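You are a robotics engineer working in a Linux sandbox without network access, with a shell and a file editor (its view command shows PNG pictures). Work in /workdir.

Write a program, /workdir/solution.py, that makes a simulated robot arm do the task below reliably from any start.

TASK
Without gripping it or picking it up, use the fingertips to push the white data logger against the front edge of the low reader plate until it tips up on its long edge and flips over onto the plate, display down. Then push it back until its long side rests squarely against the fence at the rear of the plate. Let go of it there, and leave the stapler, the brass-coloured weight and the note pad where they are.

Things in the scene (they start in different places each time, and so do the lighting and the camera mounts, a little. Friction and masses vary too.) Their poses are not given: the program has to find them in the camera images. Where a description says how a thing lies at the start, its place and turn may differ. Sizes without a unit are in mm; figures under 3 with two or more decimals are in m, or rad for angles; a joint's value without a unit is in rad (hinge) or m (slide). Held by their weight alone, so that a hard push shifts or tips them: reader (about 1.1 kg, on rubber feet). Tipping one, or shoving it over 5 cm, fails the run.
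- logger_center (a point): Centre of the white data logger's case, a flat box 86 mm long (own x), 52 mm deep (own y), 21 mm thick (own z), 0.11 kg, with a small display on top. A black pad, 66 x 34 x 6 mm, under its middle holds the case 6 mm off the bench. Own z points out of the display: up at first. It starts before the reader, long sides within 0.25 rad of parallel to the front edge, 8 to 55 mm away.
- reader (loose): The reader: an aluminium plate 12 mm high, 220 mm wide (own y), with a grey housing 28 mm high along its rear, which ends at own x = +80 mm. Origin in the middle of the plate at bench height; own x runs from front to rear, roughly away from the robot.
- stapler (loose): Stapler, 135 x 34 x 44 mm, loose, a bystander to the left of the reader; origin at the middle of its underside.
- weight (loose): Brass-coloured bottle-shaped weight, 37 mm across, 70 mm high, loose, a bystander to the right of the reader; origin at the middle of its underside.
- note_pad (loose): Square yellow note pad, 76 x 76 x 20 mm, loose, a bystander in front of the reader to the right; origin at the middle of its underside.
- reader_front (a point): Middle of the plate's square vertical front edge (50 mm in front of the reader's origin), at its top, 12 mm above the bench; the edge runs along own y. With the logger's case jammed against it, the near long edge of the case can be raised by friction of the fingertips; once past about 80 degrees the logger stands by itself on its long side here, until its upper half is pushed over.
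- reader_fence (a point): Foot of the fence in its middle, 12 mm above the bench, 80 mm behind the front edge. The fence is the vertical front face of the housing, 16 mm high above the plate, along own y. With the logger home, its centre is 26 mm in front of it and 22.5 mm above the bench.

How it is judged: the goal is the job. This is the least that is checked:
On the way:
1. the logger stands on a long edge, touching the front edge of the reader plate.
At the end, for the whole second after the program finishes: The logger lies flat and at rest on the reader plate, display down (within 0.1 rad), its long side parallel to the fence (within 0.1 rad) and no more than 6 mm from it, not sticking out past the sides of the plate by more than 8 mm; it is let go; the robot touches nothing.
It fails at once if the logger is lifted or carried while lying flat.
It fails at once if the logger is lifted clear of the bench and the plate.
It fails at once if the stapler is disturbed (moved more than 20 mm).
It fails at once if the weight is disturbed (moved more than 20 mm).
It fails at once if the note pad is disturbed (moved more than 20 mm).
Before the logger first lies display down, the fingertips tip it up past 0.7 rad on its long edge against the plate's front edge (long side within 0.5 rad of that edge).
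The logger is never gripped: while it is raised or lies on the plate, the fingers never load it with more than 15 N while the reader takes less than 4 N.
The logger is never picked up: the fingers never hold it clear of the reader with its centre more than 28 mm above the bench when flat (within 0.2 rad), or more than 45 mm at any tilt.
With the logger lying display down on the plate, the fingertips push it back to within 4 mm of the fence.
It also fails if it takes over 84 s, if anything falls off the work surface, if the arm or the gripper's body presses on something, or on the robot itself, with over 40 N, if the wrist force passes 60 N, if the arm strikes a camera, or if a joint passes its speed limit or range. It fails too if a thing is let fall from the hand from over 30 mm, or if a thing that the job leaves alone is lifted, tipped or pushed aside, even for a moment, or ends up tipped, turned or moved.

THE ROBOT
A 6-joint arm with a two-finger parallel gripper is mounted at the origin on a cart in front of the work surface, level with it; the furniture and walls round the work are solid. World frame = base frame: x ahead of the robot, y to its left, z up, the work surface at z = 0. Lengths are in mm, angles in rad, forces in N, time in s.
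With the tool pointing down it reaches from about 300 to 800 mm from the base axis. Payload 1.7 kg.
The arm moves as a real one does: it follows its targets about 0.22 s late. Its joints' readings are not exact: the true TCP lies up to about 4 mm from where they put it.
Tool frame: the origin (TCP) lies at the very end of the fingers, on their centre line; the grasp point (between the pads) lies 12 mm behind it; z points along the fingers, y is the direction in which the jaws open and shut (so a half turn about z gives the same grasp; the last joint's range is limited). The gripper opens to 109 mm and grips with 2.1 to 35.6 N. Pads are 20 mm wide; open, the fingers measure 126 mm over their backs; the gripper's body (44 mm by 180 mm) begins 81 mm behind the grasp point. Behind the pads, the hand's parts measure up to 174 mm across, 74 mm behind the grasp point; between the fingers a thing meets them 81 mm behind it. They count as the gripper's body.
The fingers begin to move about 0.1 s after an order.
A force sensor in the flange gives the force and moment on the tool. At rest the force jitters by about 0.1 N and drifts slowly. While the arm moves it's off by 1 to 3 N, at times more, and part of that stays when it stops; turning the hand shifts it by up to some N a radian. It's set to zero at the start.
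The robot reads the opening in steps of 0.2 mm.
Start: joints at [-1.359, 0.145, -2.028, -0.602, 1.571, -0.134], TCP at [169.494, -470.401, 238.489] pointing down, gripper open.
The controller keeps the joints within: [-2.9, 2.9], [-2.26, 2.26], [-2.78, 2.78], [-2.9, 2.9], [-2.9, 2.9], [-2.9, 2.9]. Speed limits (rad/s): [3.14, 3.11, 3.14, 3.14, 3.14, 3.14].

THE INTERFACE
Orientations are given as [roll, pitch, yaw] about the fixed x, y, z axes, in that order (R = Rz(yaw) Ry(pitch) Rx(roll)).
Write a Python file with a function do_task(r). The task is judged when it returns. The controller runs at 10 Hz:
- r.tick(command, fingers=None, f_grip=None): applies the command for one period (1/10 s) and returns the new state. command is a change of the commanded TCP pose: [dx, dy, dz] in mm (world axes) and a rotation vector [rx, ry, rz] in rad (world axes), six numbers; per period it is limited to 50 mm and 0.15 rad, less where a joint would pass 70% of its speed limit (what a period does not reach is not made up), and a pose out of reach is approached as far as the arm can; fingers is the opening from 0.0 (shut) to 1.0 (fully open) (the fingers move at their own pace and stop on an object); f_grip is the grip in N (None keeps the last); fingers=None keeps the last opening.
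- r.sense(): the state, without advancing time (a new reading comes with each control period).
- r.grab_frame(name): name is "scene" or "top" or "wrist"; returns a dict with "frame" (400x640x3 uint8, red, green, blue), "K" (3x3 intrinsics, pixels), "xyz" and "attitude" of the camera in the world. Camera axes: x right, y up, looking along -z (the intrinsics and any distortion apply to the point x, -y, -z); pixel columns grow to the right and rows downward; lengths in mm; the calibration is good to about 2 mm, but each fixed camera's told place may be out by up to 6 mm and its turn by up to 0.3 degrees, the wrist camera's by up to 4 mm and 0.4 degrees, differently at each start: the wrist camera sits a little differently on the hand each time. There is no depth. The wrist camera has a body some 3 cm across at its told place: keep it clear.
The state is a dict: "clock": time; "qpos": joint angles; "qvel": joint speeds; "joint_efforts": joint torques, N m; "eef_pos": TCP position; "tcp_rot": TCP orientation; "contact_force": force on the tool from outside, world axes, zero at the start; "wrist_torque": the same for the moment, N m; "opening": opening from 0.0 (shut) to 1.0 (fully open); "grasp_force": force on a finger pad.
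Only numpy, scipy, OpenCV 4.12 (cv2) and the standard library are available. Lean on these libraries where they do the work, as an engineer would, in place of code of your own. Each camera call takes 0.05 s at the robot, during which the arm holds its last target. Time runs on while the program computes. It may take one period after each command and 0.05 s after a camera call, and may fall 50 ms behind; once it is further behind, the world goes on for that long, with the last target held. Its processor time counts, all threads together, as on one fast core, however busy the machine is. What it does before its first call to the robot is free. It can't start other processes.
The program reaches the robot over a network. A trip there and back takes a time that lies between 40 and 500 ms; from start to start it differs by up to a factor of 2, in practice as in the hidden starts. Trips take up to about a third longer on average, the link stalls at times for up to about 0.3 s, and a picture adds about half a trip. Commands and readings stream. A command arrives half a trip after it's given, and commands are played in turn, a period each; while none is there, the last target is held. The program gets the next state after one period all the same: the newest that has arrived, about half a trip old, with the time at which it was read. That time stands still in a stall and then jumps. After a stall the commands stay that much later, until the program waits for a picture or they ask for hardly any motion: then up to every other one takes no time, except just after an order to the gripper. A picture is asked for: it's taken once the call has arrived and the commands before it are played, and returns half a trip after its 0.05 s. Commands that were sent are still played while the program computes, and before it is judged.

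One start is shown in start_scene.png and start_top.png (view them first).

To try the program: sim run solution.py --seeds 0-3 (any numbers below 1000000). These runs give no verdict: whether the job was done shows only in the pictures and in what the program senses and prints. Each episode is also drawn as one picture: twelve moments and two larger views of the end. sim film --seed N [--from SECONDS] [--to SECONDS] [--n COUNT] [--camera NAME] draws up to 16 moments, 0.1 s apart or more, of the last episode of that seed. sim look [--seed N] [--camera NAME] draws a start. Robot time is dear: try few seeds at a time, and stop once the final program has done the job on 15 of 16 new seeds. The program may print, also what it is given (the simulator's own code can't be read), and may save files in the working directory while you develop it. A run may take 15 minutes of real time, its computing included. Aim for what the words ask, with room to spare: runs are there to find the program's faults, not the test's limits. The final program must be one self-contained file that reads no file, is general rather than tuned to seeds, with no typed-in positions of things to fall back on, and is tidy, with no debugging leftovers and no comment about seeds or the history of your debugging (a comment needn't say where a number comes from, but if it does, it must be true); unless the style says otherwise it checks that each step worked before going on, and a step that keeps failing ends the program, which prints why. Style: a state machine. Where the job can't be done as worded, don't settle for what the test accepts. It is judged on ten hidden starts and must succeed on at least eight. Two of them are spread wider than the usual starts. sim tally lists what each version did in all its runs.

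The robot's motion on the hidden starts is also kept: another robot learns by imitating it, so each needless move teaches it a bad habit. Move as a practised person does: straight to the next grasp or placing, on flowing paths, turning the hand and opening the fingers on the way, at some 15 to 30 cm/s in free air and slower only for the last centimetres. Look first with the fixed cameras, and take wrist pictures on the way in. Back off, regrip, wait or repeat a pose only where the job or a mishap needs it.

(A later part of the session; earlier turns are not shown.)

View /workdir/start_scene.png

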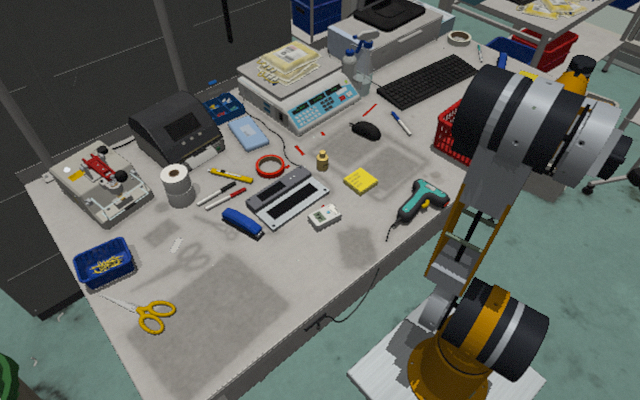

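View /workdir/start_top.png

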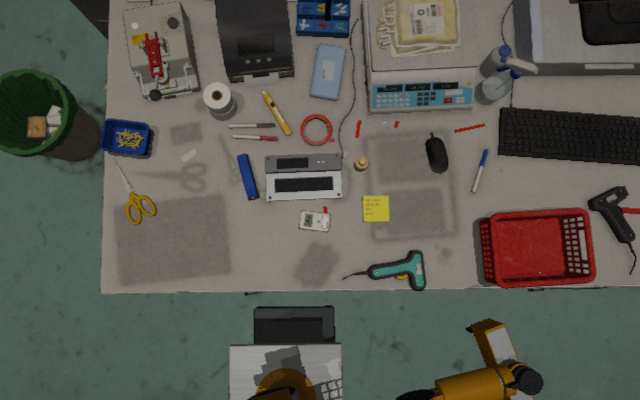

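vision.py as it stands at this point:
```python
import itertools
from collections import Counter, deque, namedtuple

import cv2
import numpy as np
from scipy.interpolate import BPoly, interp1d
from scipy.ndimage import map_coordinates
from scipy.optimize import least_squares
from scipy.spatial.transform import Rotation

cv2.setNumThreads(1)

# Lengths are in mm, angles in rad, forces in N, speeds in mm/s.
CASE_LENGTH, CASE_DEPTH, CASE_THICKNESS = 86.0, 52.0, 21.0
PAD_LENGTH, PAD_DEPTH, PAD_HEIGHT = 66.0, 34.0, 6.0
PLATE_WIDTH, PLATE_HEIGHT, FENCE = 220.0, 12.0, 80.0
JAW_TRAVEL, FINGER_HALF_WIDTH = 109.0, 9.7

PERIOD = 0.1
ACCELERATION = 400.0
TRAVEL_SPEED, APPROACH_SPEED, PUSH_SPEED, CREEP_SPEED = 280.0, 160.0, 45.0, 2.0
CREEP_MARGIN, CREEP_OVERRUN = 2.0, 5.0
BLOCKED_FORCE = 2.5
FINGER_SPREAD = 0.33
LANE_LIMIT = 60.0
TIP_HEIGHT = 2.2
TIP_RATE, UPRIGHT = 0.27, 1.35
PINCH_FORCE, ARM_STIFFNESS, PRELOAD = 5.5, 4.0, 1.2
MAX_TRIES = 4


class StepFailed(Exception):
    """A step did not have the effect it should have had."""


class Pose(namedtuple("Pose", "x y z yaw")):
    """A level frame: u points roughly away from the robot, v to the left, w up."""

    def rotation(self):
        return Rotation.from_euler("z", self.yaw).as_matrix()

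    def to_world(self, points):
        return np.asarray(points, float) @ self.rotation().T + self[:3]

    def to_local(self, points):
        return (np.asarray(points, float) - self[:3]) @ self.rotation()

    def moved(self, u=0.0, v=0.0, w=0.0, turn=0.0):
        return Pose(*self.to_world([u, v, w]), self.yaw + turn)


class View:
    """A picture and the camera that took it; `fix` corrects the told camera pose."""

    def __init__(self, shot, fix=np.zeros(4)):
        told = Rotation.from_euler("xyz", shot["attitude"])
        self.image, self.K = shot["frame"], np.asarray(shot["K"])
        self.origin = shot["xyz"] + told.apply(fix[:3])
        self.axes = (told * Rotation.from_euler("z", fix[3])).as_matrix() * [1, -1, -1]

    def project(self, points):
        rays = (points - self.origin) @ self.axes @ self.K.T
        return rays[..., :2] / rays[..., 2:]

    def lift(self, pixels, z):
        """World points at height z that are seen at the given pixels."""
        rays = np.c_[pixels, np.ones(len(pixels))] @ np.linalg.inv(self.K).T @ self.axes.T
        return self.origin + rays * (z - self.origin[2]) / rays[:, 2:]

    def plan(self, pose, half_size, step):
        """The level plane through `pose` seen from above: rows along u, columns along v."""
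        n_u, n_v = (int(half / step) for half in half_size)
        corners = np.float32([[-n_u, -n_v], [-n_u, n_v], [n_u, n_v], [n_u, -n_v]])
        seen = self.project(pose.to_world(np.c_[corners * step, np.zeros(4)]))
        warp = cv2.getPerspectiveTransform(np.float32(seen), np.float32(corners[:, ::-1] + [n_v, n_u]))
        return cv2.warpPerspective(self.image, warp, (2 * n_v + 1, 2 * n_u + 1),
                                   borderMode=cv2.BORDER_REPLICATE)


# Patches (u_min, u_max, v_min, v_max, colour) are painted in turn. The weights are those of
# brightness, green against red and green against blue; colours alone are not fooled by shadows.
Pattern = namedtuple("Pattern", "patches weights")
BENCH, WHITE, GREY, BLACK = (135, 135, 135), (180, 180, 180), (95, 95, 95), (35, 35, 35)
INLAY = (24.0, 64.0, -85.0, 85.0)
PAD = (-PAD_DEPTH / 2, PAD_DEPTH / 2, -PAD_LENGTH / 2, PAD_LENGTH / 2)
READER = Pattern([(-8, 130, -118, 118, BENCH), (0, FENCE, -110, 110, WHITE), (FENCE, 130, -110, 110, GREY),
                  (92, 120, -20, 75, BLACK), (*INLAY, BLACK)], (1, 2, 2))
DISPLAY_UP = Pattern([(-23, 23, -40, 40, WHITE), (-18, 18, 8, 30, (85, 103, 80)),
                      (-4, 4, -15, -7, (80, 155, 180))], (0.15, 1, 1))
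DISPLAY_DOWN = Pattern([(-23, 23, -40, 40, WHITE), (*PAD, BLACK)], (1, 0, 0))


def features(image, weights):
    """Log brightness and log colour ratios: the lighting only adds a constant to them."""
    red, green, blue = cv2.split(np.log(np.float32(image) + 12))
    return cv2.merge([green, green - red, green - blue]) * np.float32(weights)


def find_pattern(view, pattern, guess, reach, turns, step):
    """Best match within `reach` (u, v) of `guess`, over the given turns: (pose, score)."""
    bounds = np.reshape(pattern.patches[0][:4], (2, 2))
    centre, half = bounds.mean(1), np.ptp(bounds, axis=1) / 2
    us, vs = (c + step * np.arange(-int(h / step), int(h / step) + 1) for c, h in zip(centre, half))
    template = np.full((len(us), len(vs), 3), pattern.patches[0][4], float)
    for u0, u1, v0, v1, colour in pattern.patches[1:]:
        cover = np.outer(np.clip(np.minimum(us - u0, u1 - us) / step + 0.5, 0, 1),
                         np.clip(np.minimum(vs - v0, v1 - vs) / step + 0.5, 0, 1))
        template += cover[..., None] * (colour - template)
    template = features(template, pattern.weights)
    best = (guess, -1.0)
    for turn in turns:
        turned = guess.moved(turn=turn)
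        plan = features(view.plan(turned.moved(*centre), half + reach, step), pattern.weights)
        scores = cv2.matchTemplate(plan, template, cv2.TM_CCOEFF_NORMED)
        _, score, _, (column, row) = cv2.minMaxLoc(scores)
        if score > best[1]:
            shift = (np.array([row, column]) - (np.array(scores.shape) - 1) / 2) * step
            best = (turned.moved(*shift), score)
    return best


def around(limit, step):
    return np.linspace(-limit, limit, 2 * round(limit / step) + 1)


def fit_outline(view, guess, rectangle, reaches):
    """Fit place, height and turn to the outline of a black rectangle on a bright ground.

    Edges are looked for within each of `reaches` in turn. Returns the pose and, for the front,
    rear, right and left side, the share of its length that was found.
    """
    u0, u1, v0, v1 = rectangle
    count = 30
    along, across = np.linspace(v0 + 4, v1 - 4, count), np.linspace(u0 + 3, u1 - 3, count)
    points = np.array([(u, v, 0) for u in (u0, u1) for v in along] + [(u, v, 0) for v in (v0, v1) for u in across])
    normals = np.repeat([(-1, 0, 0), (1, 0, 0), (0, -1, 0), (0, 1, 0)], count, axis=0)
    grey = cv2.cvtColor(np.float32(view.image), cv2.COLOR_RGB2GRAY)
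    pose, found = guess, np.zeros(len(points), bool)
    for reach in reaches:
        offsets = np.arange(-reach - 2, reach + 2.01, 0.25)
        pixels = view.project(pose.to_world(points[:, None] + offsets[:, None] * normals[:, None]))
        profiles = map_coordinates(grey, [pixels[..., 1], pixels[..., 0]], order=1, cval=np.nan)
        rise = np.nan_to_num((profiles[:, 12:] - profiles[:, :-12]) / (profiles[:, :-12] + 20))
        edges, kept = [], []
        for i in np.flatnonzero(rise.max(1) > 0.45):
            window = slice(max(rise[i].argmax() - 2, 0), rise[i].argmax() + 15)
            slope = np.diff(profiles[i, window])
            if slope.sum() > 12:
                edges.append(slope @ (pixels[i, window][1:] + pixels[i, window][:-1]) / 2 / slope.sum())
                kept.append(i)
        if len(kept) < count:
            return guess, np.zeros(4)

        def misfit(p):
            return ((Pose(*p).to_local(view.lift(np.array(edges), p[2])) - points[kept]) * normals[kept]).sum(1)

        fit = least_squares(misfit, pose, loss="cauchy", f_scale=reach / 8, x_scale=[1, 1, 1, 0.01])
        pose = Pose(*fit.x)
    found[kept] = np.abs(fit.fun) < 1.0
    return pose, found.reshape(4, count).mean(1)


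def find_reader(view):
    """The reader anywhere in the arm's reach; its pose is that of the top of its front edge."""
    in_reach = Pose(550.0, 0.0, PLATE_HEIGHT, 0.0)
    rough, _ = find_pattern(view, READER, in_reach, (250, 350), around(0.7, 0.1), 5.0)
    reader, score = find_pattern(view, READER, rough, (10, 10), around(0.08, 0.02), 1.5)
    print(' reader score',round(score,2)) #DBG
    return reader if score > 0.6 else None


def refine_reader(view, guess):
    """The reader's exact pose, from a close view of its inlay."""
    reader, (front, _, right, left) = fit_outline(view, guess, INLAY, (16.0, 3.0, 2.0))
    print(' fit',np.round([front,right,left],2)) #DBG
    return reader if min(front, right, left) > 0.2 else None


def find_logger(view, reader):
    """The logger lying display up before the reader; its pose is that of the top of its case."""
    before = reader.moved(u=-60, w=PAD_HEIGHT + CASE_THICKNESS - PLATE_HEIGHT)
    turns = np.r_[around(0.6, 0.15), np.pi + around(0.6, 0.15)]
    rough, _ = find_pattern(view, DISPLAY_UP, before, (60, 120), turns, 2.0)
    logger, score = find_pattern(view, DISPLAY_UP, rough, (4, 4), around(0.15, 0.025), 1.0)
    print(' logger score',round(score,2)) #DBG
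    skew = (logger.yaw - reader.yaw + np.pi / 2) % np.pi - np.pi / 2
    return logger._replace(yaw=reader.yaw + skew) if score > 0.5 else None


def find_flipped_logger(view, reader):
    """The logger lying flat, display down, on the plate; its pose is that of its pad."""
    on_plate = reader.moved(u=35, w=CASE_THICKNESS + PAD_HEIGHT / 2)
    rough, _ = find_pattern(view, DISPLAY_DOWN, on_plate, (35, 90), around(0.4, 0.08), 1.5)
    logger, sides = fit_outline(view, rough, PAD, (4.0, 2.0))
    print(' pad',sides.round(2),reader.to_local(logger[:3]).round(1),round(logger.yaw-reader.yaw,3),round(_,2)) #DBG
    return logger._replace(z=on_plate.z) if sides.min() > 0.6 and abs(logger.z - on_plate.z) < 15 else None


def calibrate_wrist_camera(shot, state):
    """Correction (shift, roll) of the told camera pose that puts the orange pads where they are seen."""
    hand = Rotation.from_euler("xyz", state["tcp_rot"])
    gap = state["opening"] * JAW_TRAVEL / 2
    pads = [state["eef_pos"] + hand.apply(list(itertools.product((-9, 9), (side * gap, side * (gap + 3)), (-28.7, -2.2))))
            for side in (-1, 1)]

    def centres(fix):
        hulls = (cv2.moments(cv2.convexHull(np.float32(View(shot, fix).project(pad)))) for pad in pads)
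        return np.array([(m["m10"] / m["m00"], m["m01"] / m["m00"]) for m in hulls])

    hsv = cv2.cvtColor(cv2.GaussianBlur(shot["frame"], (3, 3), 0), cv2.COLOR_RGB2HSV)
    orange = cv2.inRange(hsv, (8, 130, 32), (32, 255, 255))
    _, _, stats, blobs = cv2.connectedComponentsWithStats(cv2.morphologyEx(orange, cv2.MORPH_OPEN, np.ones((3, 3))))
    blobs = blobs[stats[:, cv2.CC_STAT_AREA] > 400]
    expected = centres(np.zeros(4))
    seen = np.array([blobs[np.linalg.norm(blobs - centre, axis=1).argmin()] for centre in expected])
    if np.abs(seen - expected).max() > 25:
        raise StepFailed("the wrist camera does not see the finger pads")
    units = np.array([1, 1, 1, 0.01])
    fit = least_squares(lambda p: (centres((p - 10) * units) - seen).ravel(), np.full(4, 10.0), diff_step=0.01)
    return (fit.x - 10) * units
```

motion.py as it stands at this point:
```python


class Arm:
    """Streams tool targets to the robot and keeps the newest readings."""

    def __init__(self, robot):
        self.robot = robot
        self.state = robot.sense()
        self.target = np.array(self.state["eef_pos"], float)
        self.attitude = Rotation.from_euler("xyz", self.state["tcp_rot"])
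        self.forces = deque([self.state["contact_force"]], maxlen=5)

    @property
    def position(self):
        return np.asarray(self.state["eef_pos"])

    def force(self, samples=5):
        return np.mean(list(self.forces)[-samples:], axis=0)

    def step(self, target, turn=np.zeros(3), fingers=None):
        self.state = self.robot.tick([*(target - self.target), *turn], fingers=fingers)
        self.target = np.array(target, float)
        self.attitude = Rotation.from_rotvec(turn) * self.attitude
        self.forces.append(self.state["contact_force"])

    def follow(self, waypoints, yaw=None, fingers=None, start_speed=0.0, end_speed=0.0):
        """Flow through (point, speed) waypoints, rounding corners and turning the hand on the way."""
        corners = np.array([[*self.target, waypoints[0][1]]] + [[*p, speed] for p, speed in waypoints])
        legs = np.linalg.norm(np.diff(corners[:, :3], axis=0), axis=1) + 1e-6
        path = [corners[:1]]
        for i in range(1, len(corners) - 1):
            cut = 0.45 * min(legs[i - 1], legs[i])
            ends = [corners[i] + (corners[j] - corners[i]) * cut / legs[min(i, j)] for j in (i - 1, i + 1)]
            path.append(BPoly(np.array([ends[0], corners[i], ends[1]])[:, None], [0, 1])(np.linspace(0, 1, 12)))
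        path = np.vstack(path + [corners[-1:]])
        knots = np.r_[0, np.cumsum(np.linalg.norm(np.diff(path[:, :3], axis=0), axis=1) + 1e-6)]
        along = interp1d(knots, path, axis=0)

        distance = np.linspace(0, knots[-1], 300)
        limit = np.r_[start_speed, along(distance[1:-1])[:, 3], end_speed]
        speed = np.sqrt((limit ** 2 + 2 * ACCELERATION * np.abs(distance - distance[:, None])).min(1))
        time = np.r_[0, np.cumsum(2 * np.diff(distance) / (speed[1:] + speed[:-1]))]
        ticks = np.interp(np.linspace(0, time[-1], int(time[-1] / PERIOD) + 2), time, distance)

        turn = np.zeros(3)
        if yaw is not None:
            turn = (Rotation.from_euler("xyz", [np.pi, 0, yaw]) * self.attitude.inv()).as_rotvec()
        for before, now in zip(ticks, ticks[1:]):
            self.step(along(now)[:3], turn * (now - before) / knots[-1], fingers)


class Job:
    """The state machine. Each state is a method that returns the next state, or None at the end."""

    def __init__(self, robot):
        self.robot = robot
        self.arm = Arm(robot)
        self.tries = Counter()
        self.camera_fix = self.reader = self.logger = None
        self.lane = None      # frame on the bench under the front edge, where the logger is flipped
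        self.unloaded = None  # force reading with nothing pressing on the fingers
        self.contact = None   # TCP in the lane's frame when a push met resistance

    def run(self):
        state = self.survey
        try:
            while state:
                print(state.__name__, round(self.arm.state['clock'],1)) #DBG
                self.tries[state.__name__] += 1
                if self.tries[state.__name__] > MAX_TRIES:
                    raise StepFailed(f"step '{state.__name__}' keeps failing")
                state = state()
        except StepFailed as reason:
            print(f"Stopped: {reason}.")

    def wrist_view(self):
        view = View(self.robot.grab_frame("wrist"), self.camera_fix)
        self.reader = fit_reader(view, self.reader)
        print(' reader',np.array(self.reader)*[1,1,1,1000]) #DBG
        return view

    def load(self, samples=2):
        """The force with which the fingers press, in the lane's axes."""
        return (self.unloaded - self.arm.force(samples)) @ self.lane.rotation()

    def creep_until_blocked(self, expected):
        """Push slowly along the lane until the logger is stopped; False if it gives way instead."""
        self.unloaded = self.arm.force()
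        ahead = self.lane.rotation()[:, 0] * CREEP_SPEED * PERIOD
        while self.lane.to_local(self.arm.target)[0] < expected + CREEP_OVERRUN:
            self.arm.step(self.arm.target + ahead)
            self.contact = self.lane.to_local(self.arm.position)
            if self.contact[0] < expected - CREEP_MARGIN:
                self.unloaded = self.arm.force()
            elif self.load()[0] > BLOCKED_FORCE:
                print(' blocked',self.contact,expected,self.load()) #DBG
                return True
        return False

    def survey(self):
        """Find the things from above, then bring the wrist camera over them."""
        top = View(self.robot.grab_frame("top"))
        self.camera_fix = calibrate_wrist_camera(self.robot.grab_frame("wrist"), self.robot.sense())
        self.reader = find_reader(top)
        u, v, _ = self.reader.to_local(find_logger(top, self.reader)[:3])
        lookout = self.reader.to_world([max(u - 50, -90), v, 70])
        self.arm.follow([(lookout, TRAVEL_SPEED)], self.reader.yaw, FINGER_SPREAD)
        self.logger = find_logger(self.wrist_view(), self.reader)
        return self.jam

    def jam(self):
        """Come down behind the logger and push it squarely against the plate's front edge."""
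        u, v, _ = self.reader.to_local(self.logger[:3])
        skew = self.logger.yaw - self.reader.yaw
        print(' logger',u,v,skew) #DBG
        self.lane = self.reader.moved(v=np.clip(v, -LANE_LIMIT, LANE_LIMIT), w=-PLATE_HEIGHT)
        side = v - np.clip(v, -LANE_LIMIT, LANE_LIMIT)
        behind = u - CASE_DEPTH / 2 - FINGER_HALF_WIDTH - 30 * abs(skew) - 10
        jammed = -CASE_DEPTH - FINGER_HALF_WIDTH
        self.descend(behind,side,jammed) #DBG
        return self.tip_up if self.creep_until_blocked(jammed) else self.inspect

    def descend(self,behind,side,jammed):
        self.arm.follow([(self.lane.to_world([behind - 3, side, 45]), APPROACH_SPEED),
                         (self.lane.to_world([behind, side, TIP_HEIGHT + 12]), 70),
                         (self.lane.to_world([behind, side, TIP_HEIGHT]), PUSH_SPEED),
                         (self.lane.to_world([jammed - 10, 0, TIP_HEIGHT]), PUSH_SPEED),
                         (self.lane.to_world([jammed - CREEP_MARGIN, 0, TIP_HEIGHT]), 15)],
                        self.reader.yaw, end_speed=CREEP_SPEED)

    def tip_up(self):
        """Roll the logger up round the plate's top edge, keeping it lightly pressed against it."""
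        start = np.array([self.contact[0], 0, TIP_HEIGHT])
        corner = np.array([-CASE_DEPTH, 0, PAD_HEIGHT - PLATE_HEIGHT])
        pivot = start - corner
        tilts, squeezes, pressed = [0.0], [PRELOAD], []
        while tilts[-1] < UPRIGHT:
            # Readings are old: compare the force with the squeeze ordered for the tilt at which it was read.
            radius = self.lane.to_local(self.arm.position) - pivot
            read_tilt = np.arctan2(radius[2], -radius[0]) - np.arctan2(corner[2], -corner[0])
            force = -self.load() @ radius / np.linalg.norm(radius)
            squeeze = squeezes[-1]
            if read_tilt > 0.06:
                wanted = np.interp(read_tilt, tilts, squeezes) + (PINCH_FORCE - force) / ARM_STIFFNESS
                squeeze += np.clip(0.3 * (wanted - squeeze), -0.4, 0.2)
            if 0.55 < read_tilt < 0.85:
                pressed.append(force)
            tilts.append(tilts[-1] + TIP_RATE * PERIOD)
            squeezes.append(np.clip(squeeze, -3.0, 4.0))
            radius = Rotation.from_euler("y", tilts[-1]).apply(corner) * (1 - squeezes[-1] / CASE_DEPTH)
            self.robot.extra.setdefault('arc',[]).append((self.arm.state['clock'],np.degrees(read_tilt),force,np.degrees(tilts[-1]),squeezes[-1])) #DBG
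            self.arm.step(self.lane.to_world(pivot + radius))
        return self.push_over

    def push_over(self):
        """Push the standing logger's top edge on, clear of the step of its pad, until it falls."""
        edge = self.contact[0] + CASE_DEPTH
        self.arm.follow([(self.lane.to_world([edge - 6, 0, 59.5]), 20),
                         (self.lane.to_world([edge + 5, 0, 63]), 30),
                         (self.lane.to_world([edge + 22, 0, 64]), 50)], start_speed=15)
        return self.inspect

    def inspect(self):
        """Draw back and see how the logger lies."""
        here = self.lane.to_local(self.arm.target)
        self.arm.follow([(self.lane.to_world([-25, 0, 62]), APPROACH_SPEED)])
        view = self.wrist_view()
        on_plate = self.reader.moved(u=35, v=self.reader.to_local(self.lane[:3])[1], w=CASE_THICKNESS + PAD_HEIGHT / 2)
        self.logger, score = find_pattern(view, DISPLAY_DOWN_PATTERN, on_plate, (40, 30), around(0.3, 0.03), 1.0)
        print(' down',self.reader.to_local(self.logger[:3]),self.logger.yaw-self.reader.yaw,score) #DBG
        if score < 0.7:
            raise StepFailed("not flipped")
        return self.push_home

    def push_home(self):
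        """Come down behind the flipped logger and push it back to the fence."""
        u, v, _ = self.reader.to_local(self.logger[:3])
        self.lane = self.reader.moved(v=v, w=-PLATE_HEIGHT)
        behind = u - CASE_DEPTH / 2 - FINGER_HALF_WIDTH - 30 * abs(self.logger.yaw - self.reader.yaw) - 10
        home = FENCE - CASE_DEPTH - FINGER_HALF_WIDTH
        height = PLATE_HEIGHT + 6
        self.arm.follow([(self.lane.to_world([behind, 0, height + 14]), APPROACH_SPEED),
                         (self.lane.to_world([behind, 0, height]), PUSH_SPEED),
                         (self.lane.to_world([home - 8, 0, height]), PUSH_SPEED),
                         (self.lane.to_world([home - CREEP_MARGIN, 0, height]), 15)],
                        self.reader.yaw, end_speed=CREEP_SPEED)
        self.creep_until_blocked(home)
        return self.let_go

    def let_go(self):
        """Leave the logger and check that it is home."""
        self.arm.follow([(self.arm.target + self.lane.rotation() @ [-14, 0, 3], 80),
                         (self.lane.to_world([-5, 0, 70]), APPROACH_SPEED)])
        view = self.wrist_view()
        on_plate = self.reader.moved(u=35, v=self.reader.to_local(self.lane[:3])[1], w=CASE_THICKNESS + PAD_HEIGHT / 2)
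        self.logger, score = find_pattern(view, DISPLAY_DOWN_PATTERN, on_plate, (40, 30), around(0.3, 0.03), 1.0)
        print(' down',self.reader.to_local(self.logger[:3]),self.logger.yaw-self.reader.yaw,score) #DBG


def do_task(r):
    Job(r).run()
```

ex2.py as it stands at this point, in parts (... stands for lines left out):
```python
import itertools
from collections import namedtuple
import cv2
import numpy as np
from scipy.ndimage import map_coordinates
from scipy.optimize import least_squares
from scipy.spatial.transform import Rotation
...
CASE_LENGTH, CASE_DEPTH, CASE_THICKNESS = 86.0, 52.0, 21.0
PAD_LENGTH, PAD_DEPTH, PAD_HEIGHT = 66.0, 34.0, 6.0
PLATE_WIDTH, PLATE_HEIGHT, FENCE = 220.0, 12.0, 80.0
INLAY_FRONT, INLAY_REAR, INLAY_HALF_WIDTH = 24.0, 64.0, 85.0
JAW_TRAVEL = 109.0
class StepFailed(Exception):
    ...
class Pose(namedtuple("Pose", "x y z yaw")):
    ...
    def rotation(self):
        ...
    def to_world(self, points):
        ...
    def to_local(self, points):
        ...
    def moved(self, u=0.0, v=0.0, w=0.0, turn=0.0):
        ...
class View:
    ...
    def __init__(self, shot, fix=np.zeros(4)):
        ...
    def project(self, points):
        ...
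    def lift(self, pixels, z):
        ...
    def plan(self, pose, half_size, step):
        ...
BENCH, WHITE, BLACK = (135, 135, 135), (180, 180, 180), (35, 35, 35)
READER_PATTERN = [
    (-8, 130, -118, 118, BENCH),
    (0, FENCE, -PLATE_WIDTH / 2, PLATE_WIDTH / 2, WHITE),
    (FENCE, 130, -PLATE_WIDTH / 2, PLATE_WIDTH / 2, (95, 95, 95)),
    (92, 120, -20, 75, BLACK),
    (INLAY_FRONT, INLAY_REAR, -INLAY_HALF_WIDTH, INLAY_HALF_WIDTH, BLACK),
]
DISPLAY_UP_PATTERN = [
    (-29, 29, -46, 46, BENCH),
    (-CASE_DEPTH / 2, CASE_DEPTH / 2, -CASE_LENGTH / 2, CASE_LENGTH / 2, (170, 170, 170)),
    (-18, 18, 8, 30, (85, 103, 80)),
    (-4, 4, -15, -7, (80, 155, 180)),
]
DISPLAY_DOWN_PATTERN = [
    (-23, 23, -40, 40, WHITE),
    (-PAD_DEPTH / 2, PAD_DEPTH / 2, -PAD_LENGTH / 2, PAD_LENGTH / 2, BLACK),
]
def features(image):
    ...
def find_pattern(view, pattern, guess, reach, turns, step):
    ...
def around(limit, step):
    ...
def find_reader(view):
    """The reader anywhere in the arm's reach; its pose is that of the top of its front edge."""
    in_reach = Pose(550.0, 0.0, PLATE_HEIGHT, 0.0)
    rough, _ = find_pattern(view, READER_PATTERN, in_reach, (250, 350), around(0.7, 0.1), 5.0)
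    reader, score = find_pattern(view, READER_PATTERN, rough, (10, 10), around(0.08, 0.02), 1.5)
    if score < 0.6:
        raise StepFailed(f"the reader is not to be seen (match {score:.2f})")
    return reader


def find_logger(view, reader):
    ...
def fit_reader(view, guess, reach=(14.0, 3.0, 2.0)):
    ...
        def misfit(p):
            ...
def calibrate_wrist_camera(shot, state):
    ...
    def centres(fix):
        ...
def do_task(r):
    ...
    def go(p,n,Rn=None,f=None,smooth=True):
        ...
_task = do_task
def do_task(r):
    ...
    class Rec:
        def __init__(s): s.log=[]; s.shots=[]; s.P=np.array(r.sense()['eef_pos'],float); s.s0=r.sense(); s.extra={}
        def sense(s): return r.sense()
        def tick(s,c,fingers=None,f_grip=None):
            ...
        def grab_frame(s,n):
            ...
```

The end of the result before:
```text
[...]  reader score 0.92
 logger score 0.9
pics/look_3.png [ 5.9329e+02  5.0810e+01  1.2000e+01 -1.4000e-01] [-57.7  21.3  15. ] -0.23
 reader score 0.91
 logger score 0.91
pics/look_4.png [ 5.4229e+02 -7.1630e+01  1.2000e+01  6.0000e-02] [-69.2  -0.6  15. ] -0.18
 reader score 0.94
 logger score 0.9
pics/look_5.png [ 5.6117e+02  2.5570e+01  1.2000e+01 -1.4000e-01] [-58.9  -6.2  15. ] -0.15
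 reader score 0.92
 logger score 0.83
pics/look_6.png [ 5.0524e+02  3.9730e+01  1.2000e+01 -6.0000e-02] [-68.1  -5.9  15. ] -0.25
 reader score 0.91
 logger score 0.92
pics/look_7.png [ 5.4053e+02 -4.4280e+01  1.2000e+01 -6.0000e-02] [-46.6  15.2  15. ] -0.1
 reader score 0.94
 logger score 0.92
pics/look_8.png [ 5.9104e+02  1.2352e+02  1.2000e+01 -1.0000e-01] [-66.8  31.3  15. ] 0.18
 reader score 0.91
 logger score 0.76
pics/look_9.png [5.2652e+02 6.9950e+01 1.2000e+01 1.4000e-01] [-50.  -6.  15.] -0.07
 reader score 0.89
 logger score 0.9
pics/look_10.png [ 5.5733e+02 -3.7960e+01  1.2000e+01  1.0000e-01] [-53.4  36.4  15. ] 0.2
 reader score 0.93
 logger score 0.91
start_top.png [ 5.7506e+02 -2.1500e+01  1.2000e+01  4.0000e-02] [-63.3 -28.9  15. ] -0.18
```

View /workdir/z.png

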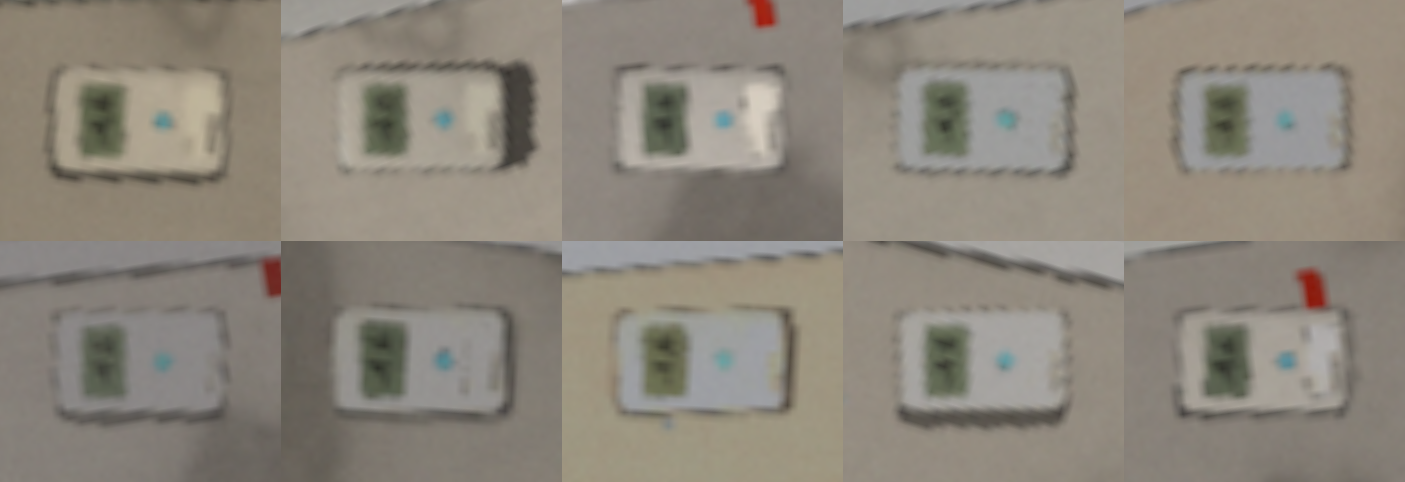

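```bash
cd /workdir; python3 - <<'E'
s=open('vision.py').read()
s=s.replace('''def find_flipped_logger(view, reader):
    """The logger lying flat, display down, on the plate; its pose is that of its pad."""
    on_plate = reader.moved(u=35, w=CASE_THICKNESS + PAD_HEIGHT / 2)
    rough, _ = find_pattern(view, DISPLAY_DOWN, on_plate, (35, 90)''','''def find_flipped_logger(view, reader, lane):
    """The logger lying flat, display down, on the plate near `lane`; its pose is that of its pad."""
    on_plate = reader.moved(u=35, v=reader.to_local(lane[:3])[1], w=CASE_THICKNESS + PAD_HEIGHT / 2)
    rough, _ = find_pattern(view, DISPLAY_DOWN, on_plate, (35, 20)''')
a=s.index('# Lengths are in mm'); b=s.index('class StepFailed')
s=s[:a]+'''# Lengths are in mm, angles in rad, forces in N, times in s.
CASE_DEPTH, CASE_THICKNESS = 52.0, 21.0
PAD_LENGTH, PAD_DEPTH, PAD_HEIGHT = 66.0, 34.0, 6.0
PLATE_HEIGHT, FENCE = 12.0, 80.0
JAW_TRAVEL, FINGER_HALF_WIDTH = 109.0, 9.7

PERIOD = 0.1
ACCELERATION = 400.0
TRAVEL_SPEED, APPROACH_SPEED, PUSH_SPEED, CREEP_SPEED = 280.0, 160.0, 45.0, 2.0
CREEP_MARGIN, CREEP_OVERRUN = 1.5, 5.0  # the creep starts before, and may go past, the expected stop
TOUCH_FORCE, OBSTACLE_FORCE, OVERLOAD_FORCE = 2.5, 7.0, 25.0

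FINGER_SPREAD = 0.33   # two fingertips side by side keep the logger square
LANE_LIMIT = 60.0      # a logger this far from the plate's middle still lands wholly on it
TIP_HEIGHT = 2.2       # below the case, so that its lower edge bears on the fingers' front faces
TIP_RATE, LAST_TILT = 0.27, 1.35
PINCH_FORCE = 5.5      # enough to lift by friction, too little to slide the reader
ARM_STIFFNESS = 4.0    # N/mm
HOME_GAP, HOME_SKEW = 2.5, 0.05
MAX_TRIES = 3


'''+s[b:]
open('vision.py','w').write(s)
m=open('motion.py').read()
m=m[:m.index('class Job')]
m=m.replace('''        self.forces = deque([self.state["contact_force"]], maxlen=5)
''','''        self.forces = [self.state["contact_force"]]
''').replace('''    def force(self, samples=5):
        return np.mean(list(self.forces)[-samples:], axis=0)''','''    def force(self, samples):
        return np.median(self.forces[-samples:], axis=0)''')
m+='''class Job:
    """The state machine. Each state is a method that returns the next state, or None at the end."""

    def __init__(self, robot):
        self.robot = robot
        self.arm = Arm(robot)
        self.camera_fix = self.reader = self.logger = None
        self.lane = None      # frame on the bench under the front edge; the fingers push along its u
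        self.unloaded = None  # the force reading with nothing resisting the fingers
        self.contact = None   # u of the TCP when the pushed logger was stopped

    def run(self):
        state, tries = self.survey, Counter()
        try:
            while state:
                print(state.__name__, round(self.arm.state['clock'],1)) #DBG
                tries[state] += 1
                if tries[state] > MAX_TRIES:
                    raise StepFailed(f"step '{state.__name__}' was tried {MAX_TRIES} times without success")
                state = state()
            print("Done: the logger lies display down against the fence.")
        except StepFailed as reason:
            print(f"Stopped: {reason}.")

    # Helpers

    def move(self, *waypoints, **options):
        """Flow through (u, v, height, speed) waypoints of the lane, with the hand square to it."""
        self.arm.follow([(self.lane.to_world(point), speed) for *point, speed in waypoints],
                        self.lane.yaw, **options)

    def line_up(self):
        """Lay the lane through the logger; returns the (u, v) in it for the fingers to come down at."""
        v = self.reader.to_local(self.logger[:3])[1]
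        self.lane = self.reader.moved(v=np.clip(v, -LANE_LIMIT, LANE_LIMIT), w=-PLATE_HEIGHT)
        u, v, _ = self.lane.to_local(self.logger[:3])
        clearance = 10 + 30 * abs(self.logger.yaw - self.lane.yaw)
        print(' lineup',self.reader.to_local(self.logger[:3]),round(self.logger.yaw - self.lane.yaw,2)) #DBG
        return u - CASE_DEPTH / 2 - FINGER_HALF_WIDTH - clearance, v

    def wrist_view(self):
        """Take a wrist picture and bring the reader's pose up to date from it."""
        view = View(self.robot.grab_frame("wrist"), self.camera_fix)
        self.reader = refine_reader(view, self.reader)
        print(' reader',np.array(self.reader)*[1,1,1,1000]) #DBG
        return view

    def load(self):
        """The force with which the fingers press, in the lane's axes."""
        return (self.unloaded - self.arm.force(2)) @ self.lane.rotation()

    def push_until_stopped(self, start, height, stop):
        """Come down at `start` and push along the lane. True if the logger is stopped near u = `stop`."""
        self.descend(start,height,stop) #DBG
        self.unloaded = self.arm.force(15)
        ahead = self.lane.rotation()[:, 0] * CREEP_SPEED * PERIOD
        while self.lane.to_local(self.arm.target)[0] < stop + CREEP_OVERRUN:
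            self.arm.step(self.arm.target + ahead)
            self.contact = self.lane.to_local(self.arm.position)[0]
            early = self.contact < stop - CREEP_MARGIN
            if self.load()[0] > (OBSTACLE_FORCE if early else TOUCH_FORCE):
                print(' blocked',self.lane.to_local(self.arm.position),round(self.contact-stop,2),self.load()) #DBG
                return self.contact > stop - 2 * CREEP_MARGIN
            if early and self.load()[0] < TOUCH_FORCE:
                self.unloaded = self.arm.force(4)
        return False

    def descend(self,start,height,stop):
        self.move((start[0] - 3, start[1], 45, APPROACH_SPEED), (*start, height + 12, 70), (*start, height, PUSH_SPEED),
                  (max(stop - 10, start[0] + 2), 0, height, PUSH_SPEED), (stop - CREEP_MARGIN, 0, height, 15),
                  end_speed=CREEP_SPEED)

    def withdraw(self, u, height):
        """Leave the logger backward, so as not to drag it up, and rise to (u, height)."""
        here = self.lane.to_local(self.arm.target)
        self.move((*(here + [-14, 0, 4]), 80), (u, 0, height, APPROACH_SPEED))

    # States

    def survey(self):
        """Find the things from above and bring the wrist camera over them."""
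        top = View(self.robot.grab_frame("top"))
        self.reader = find_reader(top)
        self.logger = find_logger(top, self.reader)
        if not self.logger:
            print("The top camera does not see the logger; looking again.")
            return self.survey
        self.camera_fix = calibrate_wrist_camera(self.robot.grab_frame("wrist"), self.robot.sense())
        u, v = self.line_up()
        self.move((max(u, LOOKOUT[0]), v, LOOKOUT[1], TRAVEL_SPEED), fingers=FINGER_SPREAD)
        return self.look

    def look(self):
        """From the lookout, see how the logger lies and choose the step that fits."""
        view = self.wrist_view()
        self.logger = find_logger(view, self.reader)
        if self.logger:
            return self.jam
        self.logger = find_flipped_logger(view, self.reader, self.lane)
        return self.push_home if self.logger else self.topple

    def jam(self):
        """Push the logger squarely against the plate's front edge."""
        if self.push_until_stopped(self.line_up(), TIP_HEIGHT, -CASE_DEPTH - FINGER_HALF_WIDTH):
            return self.flip
        print("The logger did not stop at the plate's front edge.")
        self.withdraw(*LOOKOUT)
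        return self.look

    def flip(self):
        """Roll the logger up round the plate's top edge, lightly pressed against it, and on over."""
        corner = np.array([-CASE_DEPTH, 0, PAD_HEIGHT - PLATE_HEIGHT])  # its near lower edge, from the pivot
        pivot = np.array([self.contact, 0, TIP_HEIGHT]) - corner
        tilts, squeezes = [0.0], [PINCH_FORCE / ARM_STIFFNESS]
        while tilts[-1] < LAST_TILT:
            radius = self.lane.to_local(self.arm.position) - pivot
            force = -self.load() @ radius / np.linalg.norm(radius)
            if force > OVERLOAD_FORCE:
                print("The logger is wedged.")
                self.withdraw(*LOOKOUT)
                return self.look
            # Readings come late: the force answers the squeeze ordered for the tilt at which it was read.
            read_tilt = np.arctan2(radius[2], -radius[0]) - np.arctan2(corner[2], -corner[0])
            squeeze = squeezes[-1]
            if read_tilt > 0.08:
                wanted = np.interp(read_tilt, tilts, squeezes) + (PINCH_FORCE - force) / ARM_STIFFNESS
                squeeze += np.clip(0.25 * (wanted - squeeze), -0.4, 0.15)
            tilts.append(tilts[-1] + TIP_RATE * PERIOD)
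            squeezes.append(np.clip(squeeze, -3.0, 4.0))
            radius = Rotation.from_euler("y", tilts[-1]).apply(corner) * (1 - squeezes[-1] / CASE_DEPTH)
            self.robot.extra.setdefault('arc',[]).append((self.arm.state['clock'],np.degrees(read_tilt),force,np.degrees(tilts[-1]),squeezes[-1])); self.robot.extra['B']=tuple(self.lane) #DBG
            self.arm.step(self.lane.to_world(pivot + radius))
        # The logger now stands up on the plate's edge. The fingertips rise with its upper rim,
        # between the top of the case and the step of the pad, until it falls over.
        edge = pivot[0]
        self.move((edge - 5, 0, 59, 16), (edge + 5, 0, 62, 25), (edge + 26, 0, 63, 50), start_speed=14)
        return self.check_flip

    def topple(self):
        """Push over a logger that has been left standing at the plate's edge."""
        if self.contact is None:
            print("The wrist camera does not see the logger; looking again.")
            return self.look
        self.move((-55, 0, 42, APPROACH_SPEED), (-25, 0, 42, 60), (5, 0, 48, 60), (25, 0, 50, 60))
        return self.check_flip

    def check_flip(self):
        """Draw back behind the logger and see that it has landed display down on the plate."""
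        self.move((-12, 0, 62, APPROACH_SPEED))
        self.logger = find_flipped_logger(self.wrist_view(), self.reader, self.lane)
        if self.logger:
            return self.push_home
        print("The logger has not landed display down on the plate.")
        self.move((LOOKOUT[0], 0, LOOKOUT[1], APPROACH_SPEED))
        return self.look

    def push_home(self):
        """Push the flipped logger back to the fence and let go of it."""
        self.push_until_stopped(self.line_up(), PLATE_HEIGHT + 6, FENCE - CASE_DEPTH - FINGER_HALF_WIDTH)
        self.withdraw(-5, 65)
        return self.check_home

    def check_home(self):
        """See that the logger rests squarely against the fence."""
        self.logger = find_flipped_logger(self.wrist_view(), self.reader, self.lane)
        if not self.logger:
            raise StepFailed("the logger is no longer seen lying on the plate")
        gap = FENCE - CASE_DEPTH / 2 - self.reader.to_local(self.logger[:3])[0]
        skew = self.logger.yaw - self.reader.yaw
        print(f"Gap to the fence {gap:.1f} mm, skew {skew:.3f} rad.")
        return None if gap < HOME_GAP and abs(skew) < HOME_SKEW else self.push_home


def do_task(r):
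    Job(r).run()
'''
open('motion.py','w').write(m)
s=open('vision.py').read()
s=s.replace("FINGER_SPREAD = 0.33 ","LOOKOUT = (-85.0, 100.0)  # (u, height) from which the wrist camera sees the inlay and the logger\nFINGER_SPREAD = 0.33 ")
s=s.replace("    return reader if score > 0.6 else None","""    if score < 0.6:
        raise StepFailed("the top camera does not see the reader")
    return reader""").replace("    return reader if min(front, right, left) > 0.2 else None","""    if min(front, right, left) < 0.15:
        raise StepFailed("the wrist camera does not see the reader's inlay")
    return reader""").replace("Counter, deque, ","Counter, ")
open('vision.py','w').write(s)
E
cat > touch.py <<'E'

_desc=Job.descend
def _touch(self,start,height,stop):
    if height>10: return _desc(self,start,height,stop)
    a=self.arm; print(' fix',self.camera_fix)
    self.move((start[0]-3,start[1],45,160),(start[0]-3,start[1],2.0,50))
    for i in range(5): a.step(a.target)
    f0=a.force(4)
    for i in range(60):
        a.step(a.target+[0,0,-0.15])
        if a.force(1)[2]-f0[2]>3: break
    e=a.position[2]-self.lane.z; print(' BENCH ERR',round(e,2))
    self.move((start[0]-3,start[1],60,100))
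    _desc(self,start,height,stop)
Job.descend=_touch
E
cat vision.py motion.py touch.py rec.py > ex4.py; sim run ex4.py --seeds 2,3,5,7,8 2>&1 | grep -v 'score\| fit'
```

```text
seed 2: ran (30.53 s, 0.42 s of it while the program computed)
  peaks (forces smoothed over 0.04 s; joint_speed as a share of its limit): {'wrist_N': 21.51, 'joint_speed': 0.22}
  printed:
    survey 0.0
     lineup [-58.69  22.05  15.  ] -0.23
    look 3.7
     reader [ 577.72   35.39   10.72 -150.29]
    jam 3.7
     lineup [-58.29  22.42  15.  ] -0.23
     fix [-1.15  3.83  0.12  0.  ]
     BENCH ERR 0.27
     blocked [-61.76  -0.42   2.9 ] -0.06 [ 3.    0.92 -2.6 ]
    flip 12.2
    check_flip 19.2
     reader [ 578.32   34.02   10.86 -156.19]
     pad [1. 1. 1. 1.] [38.4 27.  27.2] 0.009 0.91
    push_home 19.8
     lineup [38.42 26.95 24.  ] 0.01
     blocked [18.52 -0.47 18.73] 0.22 [ 3.51  1.6  -2.84]
    check_home 23.7
     reader [ 582.65   35.44   11.07 -206.59]
     pad [1. 1. 1. 1.] [49.  26.2 26.6] 0.05 0.94
    Gap to the fence 5.0 mm, skew 0.050 rad.
    push_home 23.7
     lineup [49.   26.25 24.  ] 0.05
     blocked [12.41  1.54 20.8 ] -5.89 [10.12  1.1  -6.98]
    check_home 26.2
     reader [ 585.18   35.57   11.01 -215.54]
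     pad [1. 1. 1. 1.] [49.5 26.2 26.8] 0.047 0.91
    Gap to the fence 4.5 mm, skew 0.047 rad.
    push_home 26.2
     lineup [49.48 26.15 24.  ] 0.05
     blocked [12.77  0.34 20.76] -5.53 [ 9.78  0.07 -7.1 ]
    check_home 28.9
     reader [ 588.04   35.85   10.95 -228.3 ]
     pad [1. 1. 1. 1.] [49.4 26.2 26.7] 0.047 0.91
    Gap to the fence 4.6 mm, skew 0.047 rad.
    push_home 28.9
    Stopped: step 'push_home' was tried 3 times without success.
    KEY 3202
seed 3: ran (42.85 s, 0.47 s of it while the program computed)
  peaks (forces smoothed over 0.04 s; joint_speed as a share of its limit): {'wrist_N': 24.71, 'joint_speed': 0.26}
  printed:
    survey 0.0
     lineup [-71.18  -0.36  15.  ] -0.18
    look 3.0
     reader [521.99 -80.71  11.27  44.09]
    jam 3.0
     lineup [-70.36  -1.47  15.  ] -0.18
     fix [-0.48  1.2  -2.73 -0.  ]
     BENCH ERR -0.39
     blocked [-61.05  -0.48   2.74] 0.65 [2.8  0.56 0.17]
    flip 12.5
    check_flip 19.4
     reader [523.74 -82.36  10.97  46.08]
     pad [1.   1.   0.   0.07] [ 49.3 -23.2  31.7] -0.001 0.49
    The logger has not landed display down on the plate.
    look 21.5
     reader [523.69 -81.18  11.07  46.74]
    jam 21.5
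     lineup [-35.   2.  15.] 0.0
     fix [-0.48  1.2  -2.73 -0.  ]
     BENCH ERR -0.11
     blocked [-61.17  -0.46   2.91] 0.53 [ 3.54 -0.63 -3.  ]
    flip 29.5
    check_flip 36.5
     reader [524.59 -82.44  11.04  46.36]
     pad [1. 1. 1. 1.] [40.3  3.5 24.7] -0.001 0.88
    push_home 37.0
     lineup [40.32  3.48 24.  ] -0.0
     blocked [18.89 -0.45 18.77] 0.59 [ 3.81 -0.21 -2.96]
    check_home 41.2
     reader [524.71 -82.58  10.98  47.32]
     pad [1. 1. 1. 1.] [54.   4.1 24.5] -0.001 0.93
    Gap to the fence 0.0 mm, skew -0.001 rad.
    Done: the logger lies display down against the fence.
    KEY 18452
seed 5: ran (59.63 s, 0.45 s of it while the program computed)
  peaks (forces smoothed over 0.04 s; joint_speed as a share of its limit): {'wrist_N': 22.03, 'joint_speed': 0.32}
  printed:
    survey 0.0
     lineup [-70.01  -5.28  15.  ] -0.25
    look 3.3
     reader [499.13  25.36  10.91 -73.87]
    jam 3.3
     lineup [-71.01  -5.41  15.  ] -0.23
     fix [-1.46 -2.08 -0.43  0.  ]
     BENCH ERR -0.11
     blocked [-61.61  -0.45   2.91] 0.09 [ 2.95  0.09 -2.37]
    flip 12.2
    check_flip 19.2
     reader [501.09  23.71  10.53 -73.5 ]
     pad [1.   1.   0.17 0.  ] [ 48.8 -24.1  32. ] -0.0 0.63
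    The logger has not landed display down on the plate.
    look 21.1
     reader [501.43  24.96  10.93 -73.8 ]
    jam 21.1
     lineup [-49.    -0.07  15.  ] -0.07
     fix [-1.46 -2.08 -0.43  0.  ]
     BENCH ERR -0.04
     blocked [-61.65  -0.49   2.95] 0.05 [ 2.65  0.1  -2.09]
    flip 29.1
    check_flip 36.1
     reader [503.33  23.65  10.56 -74.31]
     pad [1.   1.   0.07 0.  ] [ 48.9 -14.6  32.2] -0.0 0.63
    The logger has not landed display down on the plate.
    look 38.0
     reader [503.61  24.92  10.93 -75.03]
    jam 38.0
     lineup [-41.     0.02  15.  ] 0.02
     fix [-1.46 -2.08 -0.43  0.  ]
     BENCH ERR -0.02
     blocked [-61.67  -0.46   2.91] 0.03 [ 4.81  0.52 -3.88]
    flip 46.1
    check_flip 53.0
     reader [505.45  23.62  10.7  -75.31]
     pad [1. 1. 1. 1.] [36.7  1.5 25.7] -0.0 0.9
    push_home 53.7
     lineup [36.65  1.53 24.  ] -0.0
     blocked [18.59 -0.34 18.68] 0.29 [ 3.98  1.01 -3.96]
    check_home 57.8
     reader [505.39  23.47  10.63 -74.46]
     pad [1. 1. 1. 1.] [54.1  1.9 25.4] -0.001 0.92
    Gap to the fence -0.1 mm, skew -0.001 rad.
    Done: the logger lies display down against the fence.
    KEY 93539
seed 7: ran (26.42 s, 0.33 s of it while the program computed)
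  peaks (forces smoothed over 0.04 s; joint_speed as a share of its limit): {'wrist_N': 12.81, 'joint_speed': 0.23}
  printed:
    survey 0.0
     lineup [-65.08  33.62  15.  ] 0.15
    look 3.6
     reader [568.84  81.64  10.97 -94.71]
    jam 3.6
     lineup [-64.09  33.77  15.  ] 0.15
     fix [ 0.69  1.48 -1.72 -0.  ]
     BENCH ERR 0.02
     blocked [-60.86  -0.43   2.92] 0.84 [ 2.64 -1.11 -2.08]
    flip 12.8
    check_flip 19.9
     reader [570.44  80.25  11.18 -99.51]
     pad [1. 1. 1. 1.] [36.  33.1 25.1] 0.01 0.9
    push_home 20.4
     lineup [35.99 33.13 24.  ] 0.01
     blocked [18.8  -0.4  18.69] 0.5 [ 3.31  0.29 -1.58]
    check_home 24.7
     reader [ 569.94   69.24   -9.4  -126.04]
     pad [1. 1. 1. 1.] [52.3 45.3 45.2] 0.026 0.71
    Stopped: the logger is no longer seen lying on the plate.
    KEY 18250
seed 8: ran (25.31 s, 0.27 s of it while the program computed)
  peaks (forces smoothed over 0.04 s; joint_speed as a share of its limit): {'wrist_N': 14.39, 'joint_speed': 0.23}
  printed:
    survey 0.0
     lineup [-51.    -3.93  15.  ] -0.07
    look 3.3
     reader [524.89  48.77  10.62 130.79]
    jam 3.3
     lineup [-51.05  -5.05  15.  ] -0.05
     fix [ 0.67  2.13 -1.93  0.  ]
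     BENCH ERR 0.32
     blocked [-61.48  -0.42   2.97] 0.22 [ 2.79 -0.58 -1.84]
    flip 11.4
    check_flip 18.4
     reader [526.63  46.92  10.71 131.43]
     pad [1. 1. 1. 1.] [35.9 -1.3 25.6] 0.003 0.89
    push_home 19.1
     lineup [35.87 -1.28 24.  ] 0.0
     blocked [19.03 -0.48 18.69] 0.73 [ 3.8  -0.15 -2.87]
    check_home 23.5
     reader [526.78  46.87  10.85 131.4 ]
     pad [1. 1. 1. 1.] [54.1 -0.7 25.2] 0.001 0.94
    Gap to the fence -0.1 mm, skew 0.001 rad.
    Done: the logger lies display down against the fence.
    KEY 92411
seed 2 drawn, picture: /workdir/pics/film_10_2.png
seed 3 drawn, picture: /workdir/pics/film_10_3.png
seed 5 drawn, picture: /workdir/pics/film_10_5.png
seed 7 drawn, picture: /workdir/pics/film_10_7.png
seed 8 drawn, picture: /workdir/pics/film_10_8.png
5 run
```

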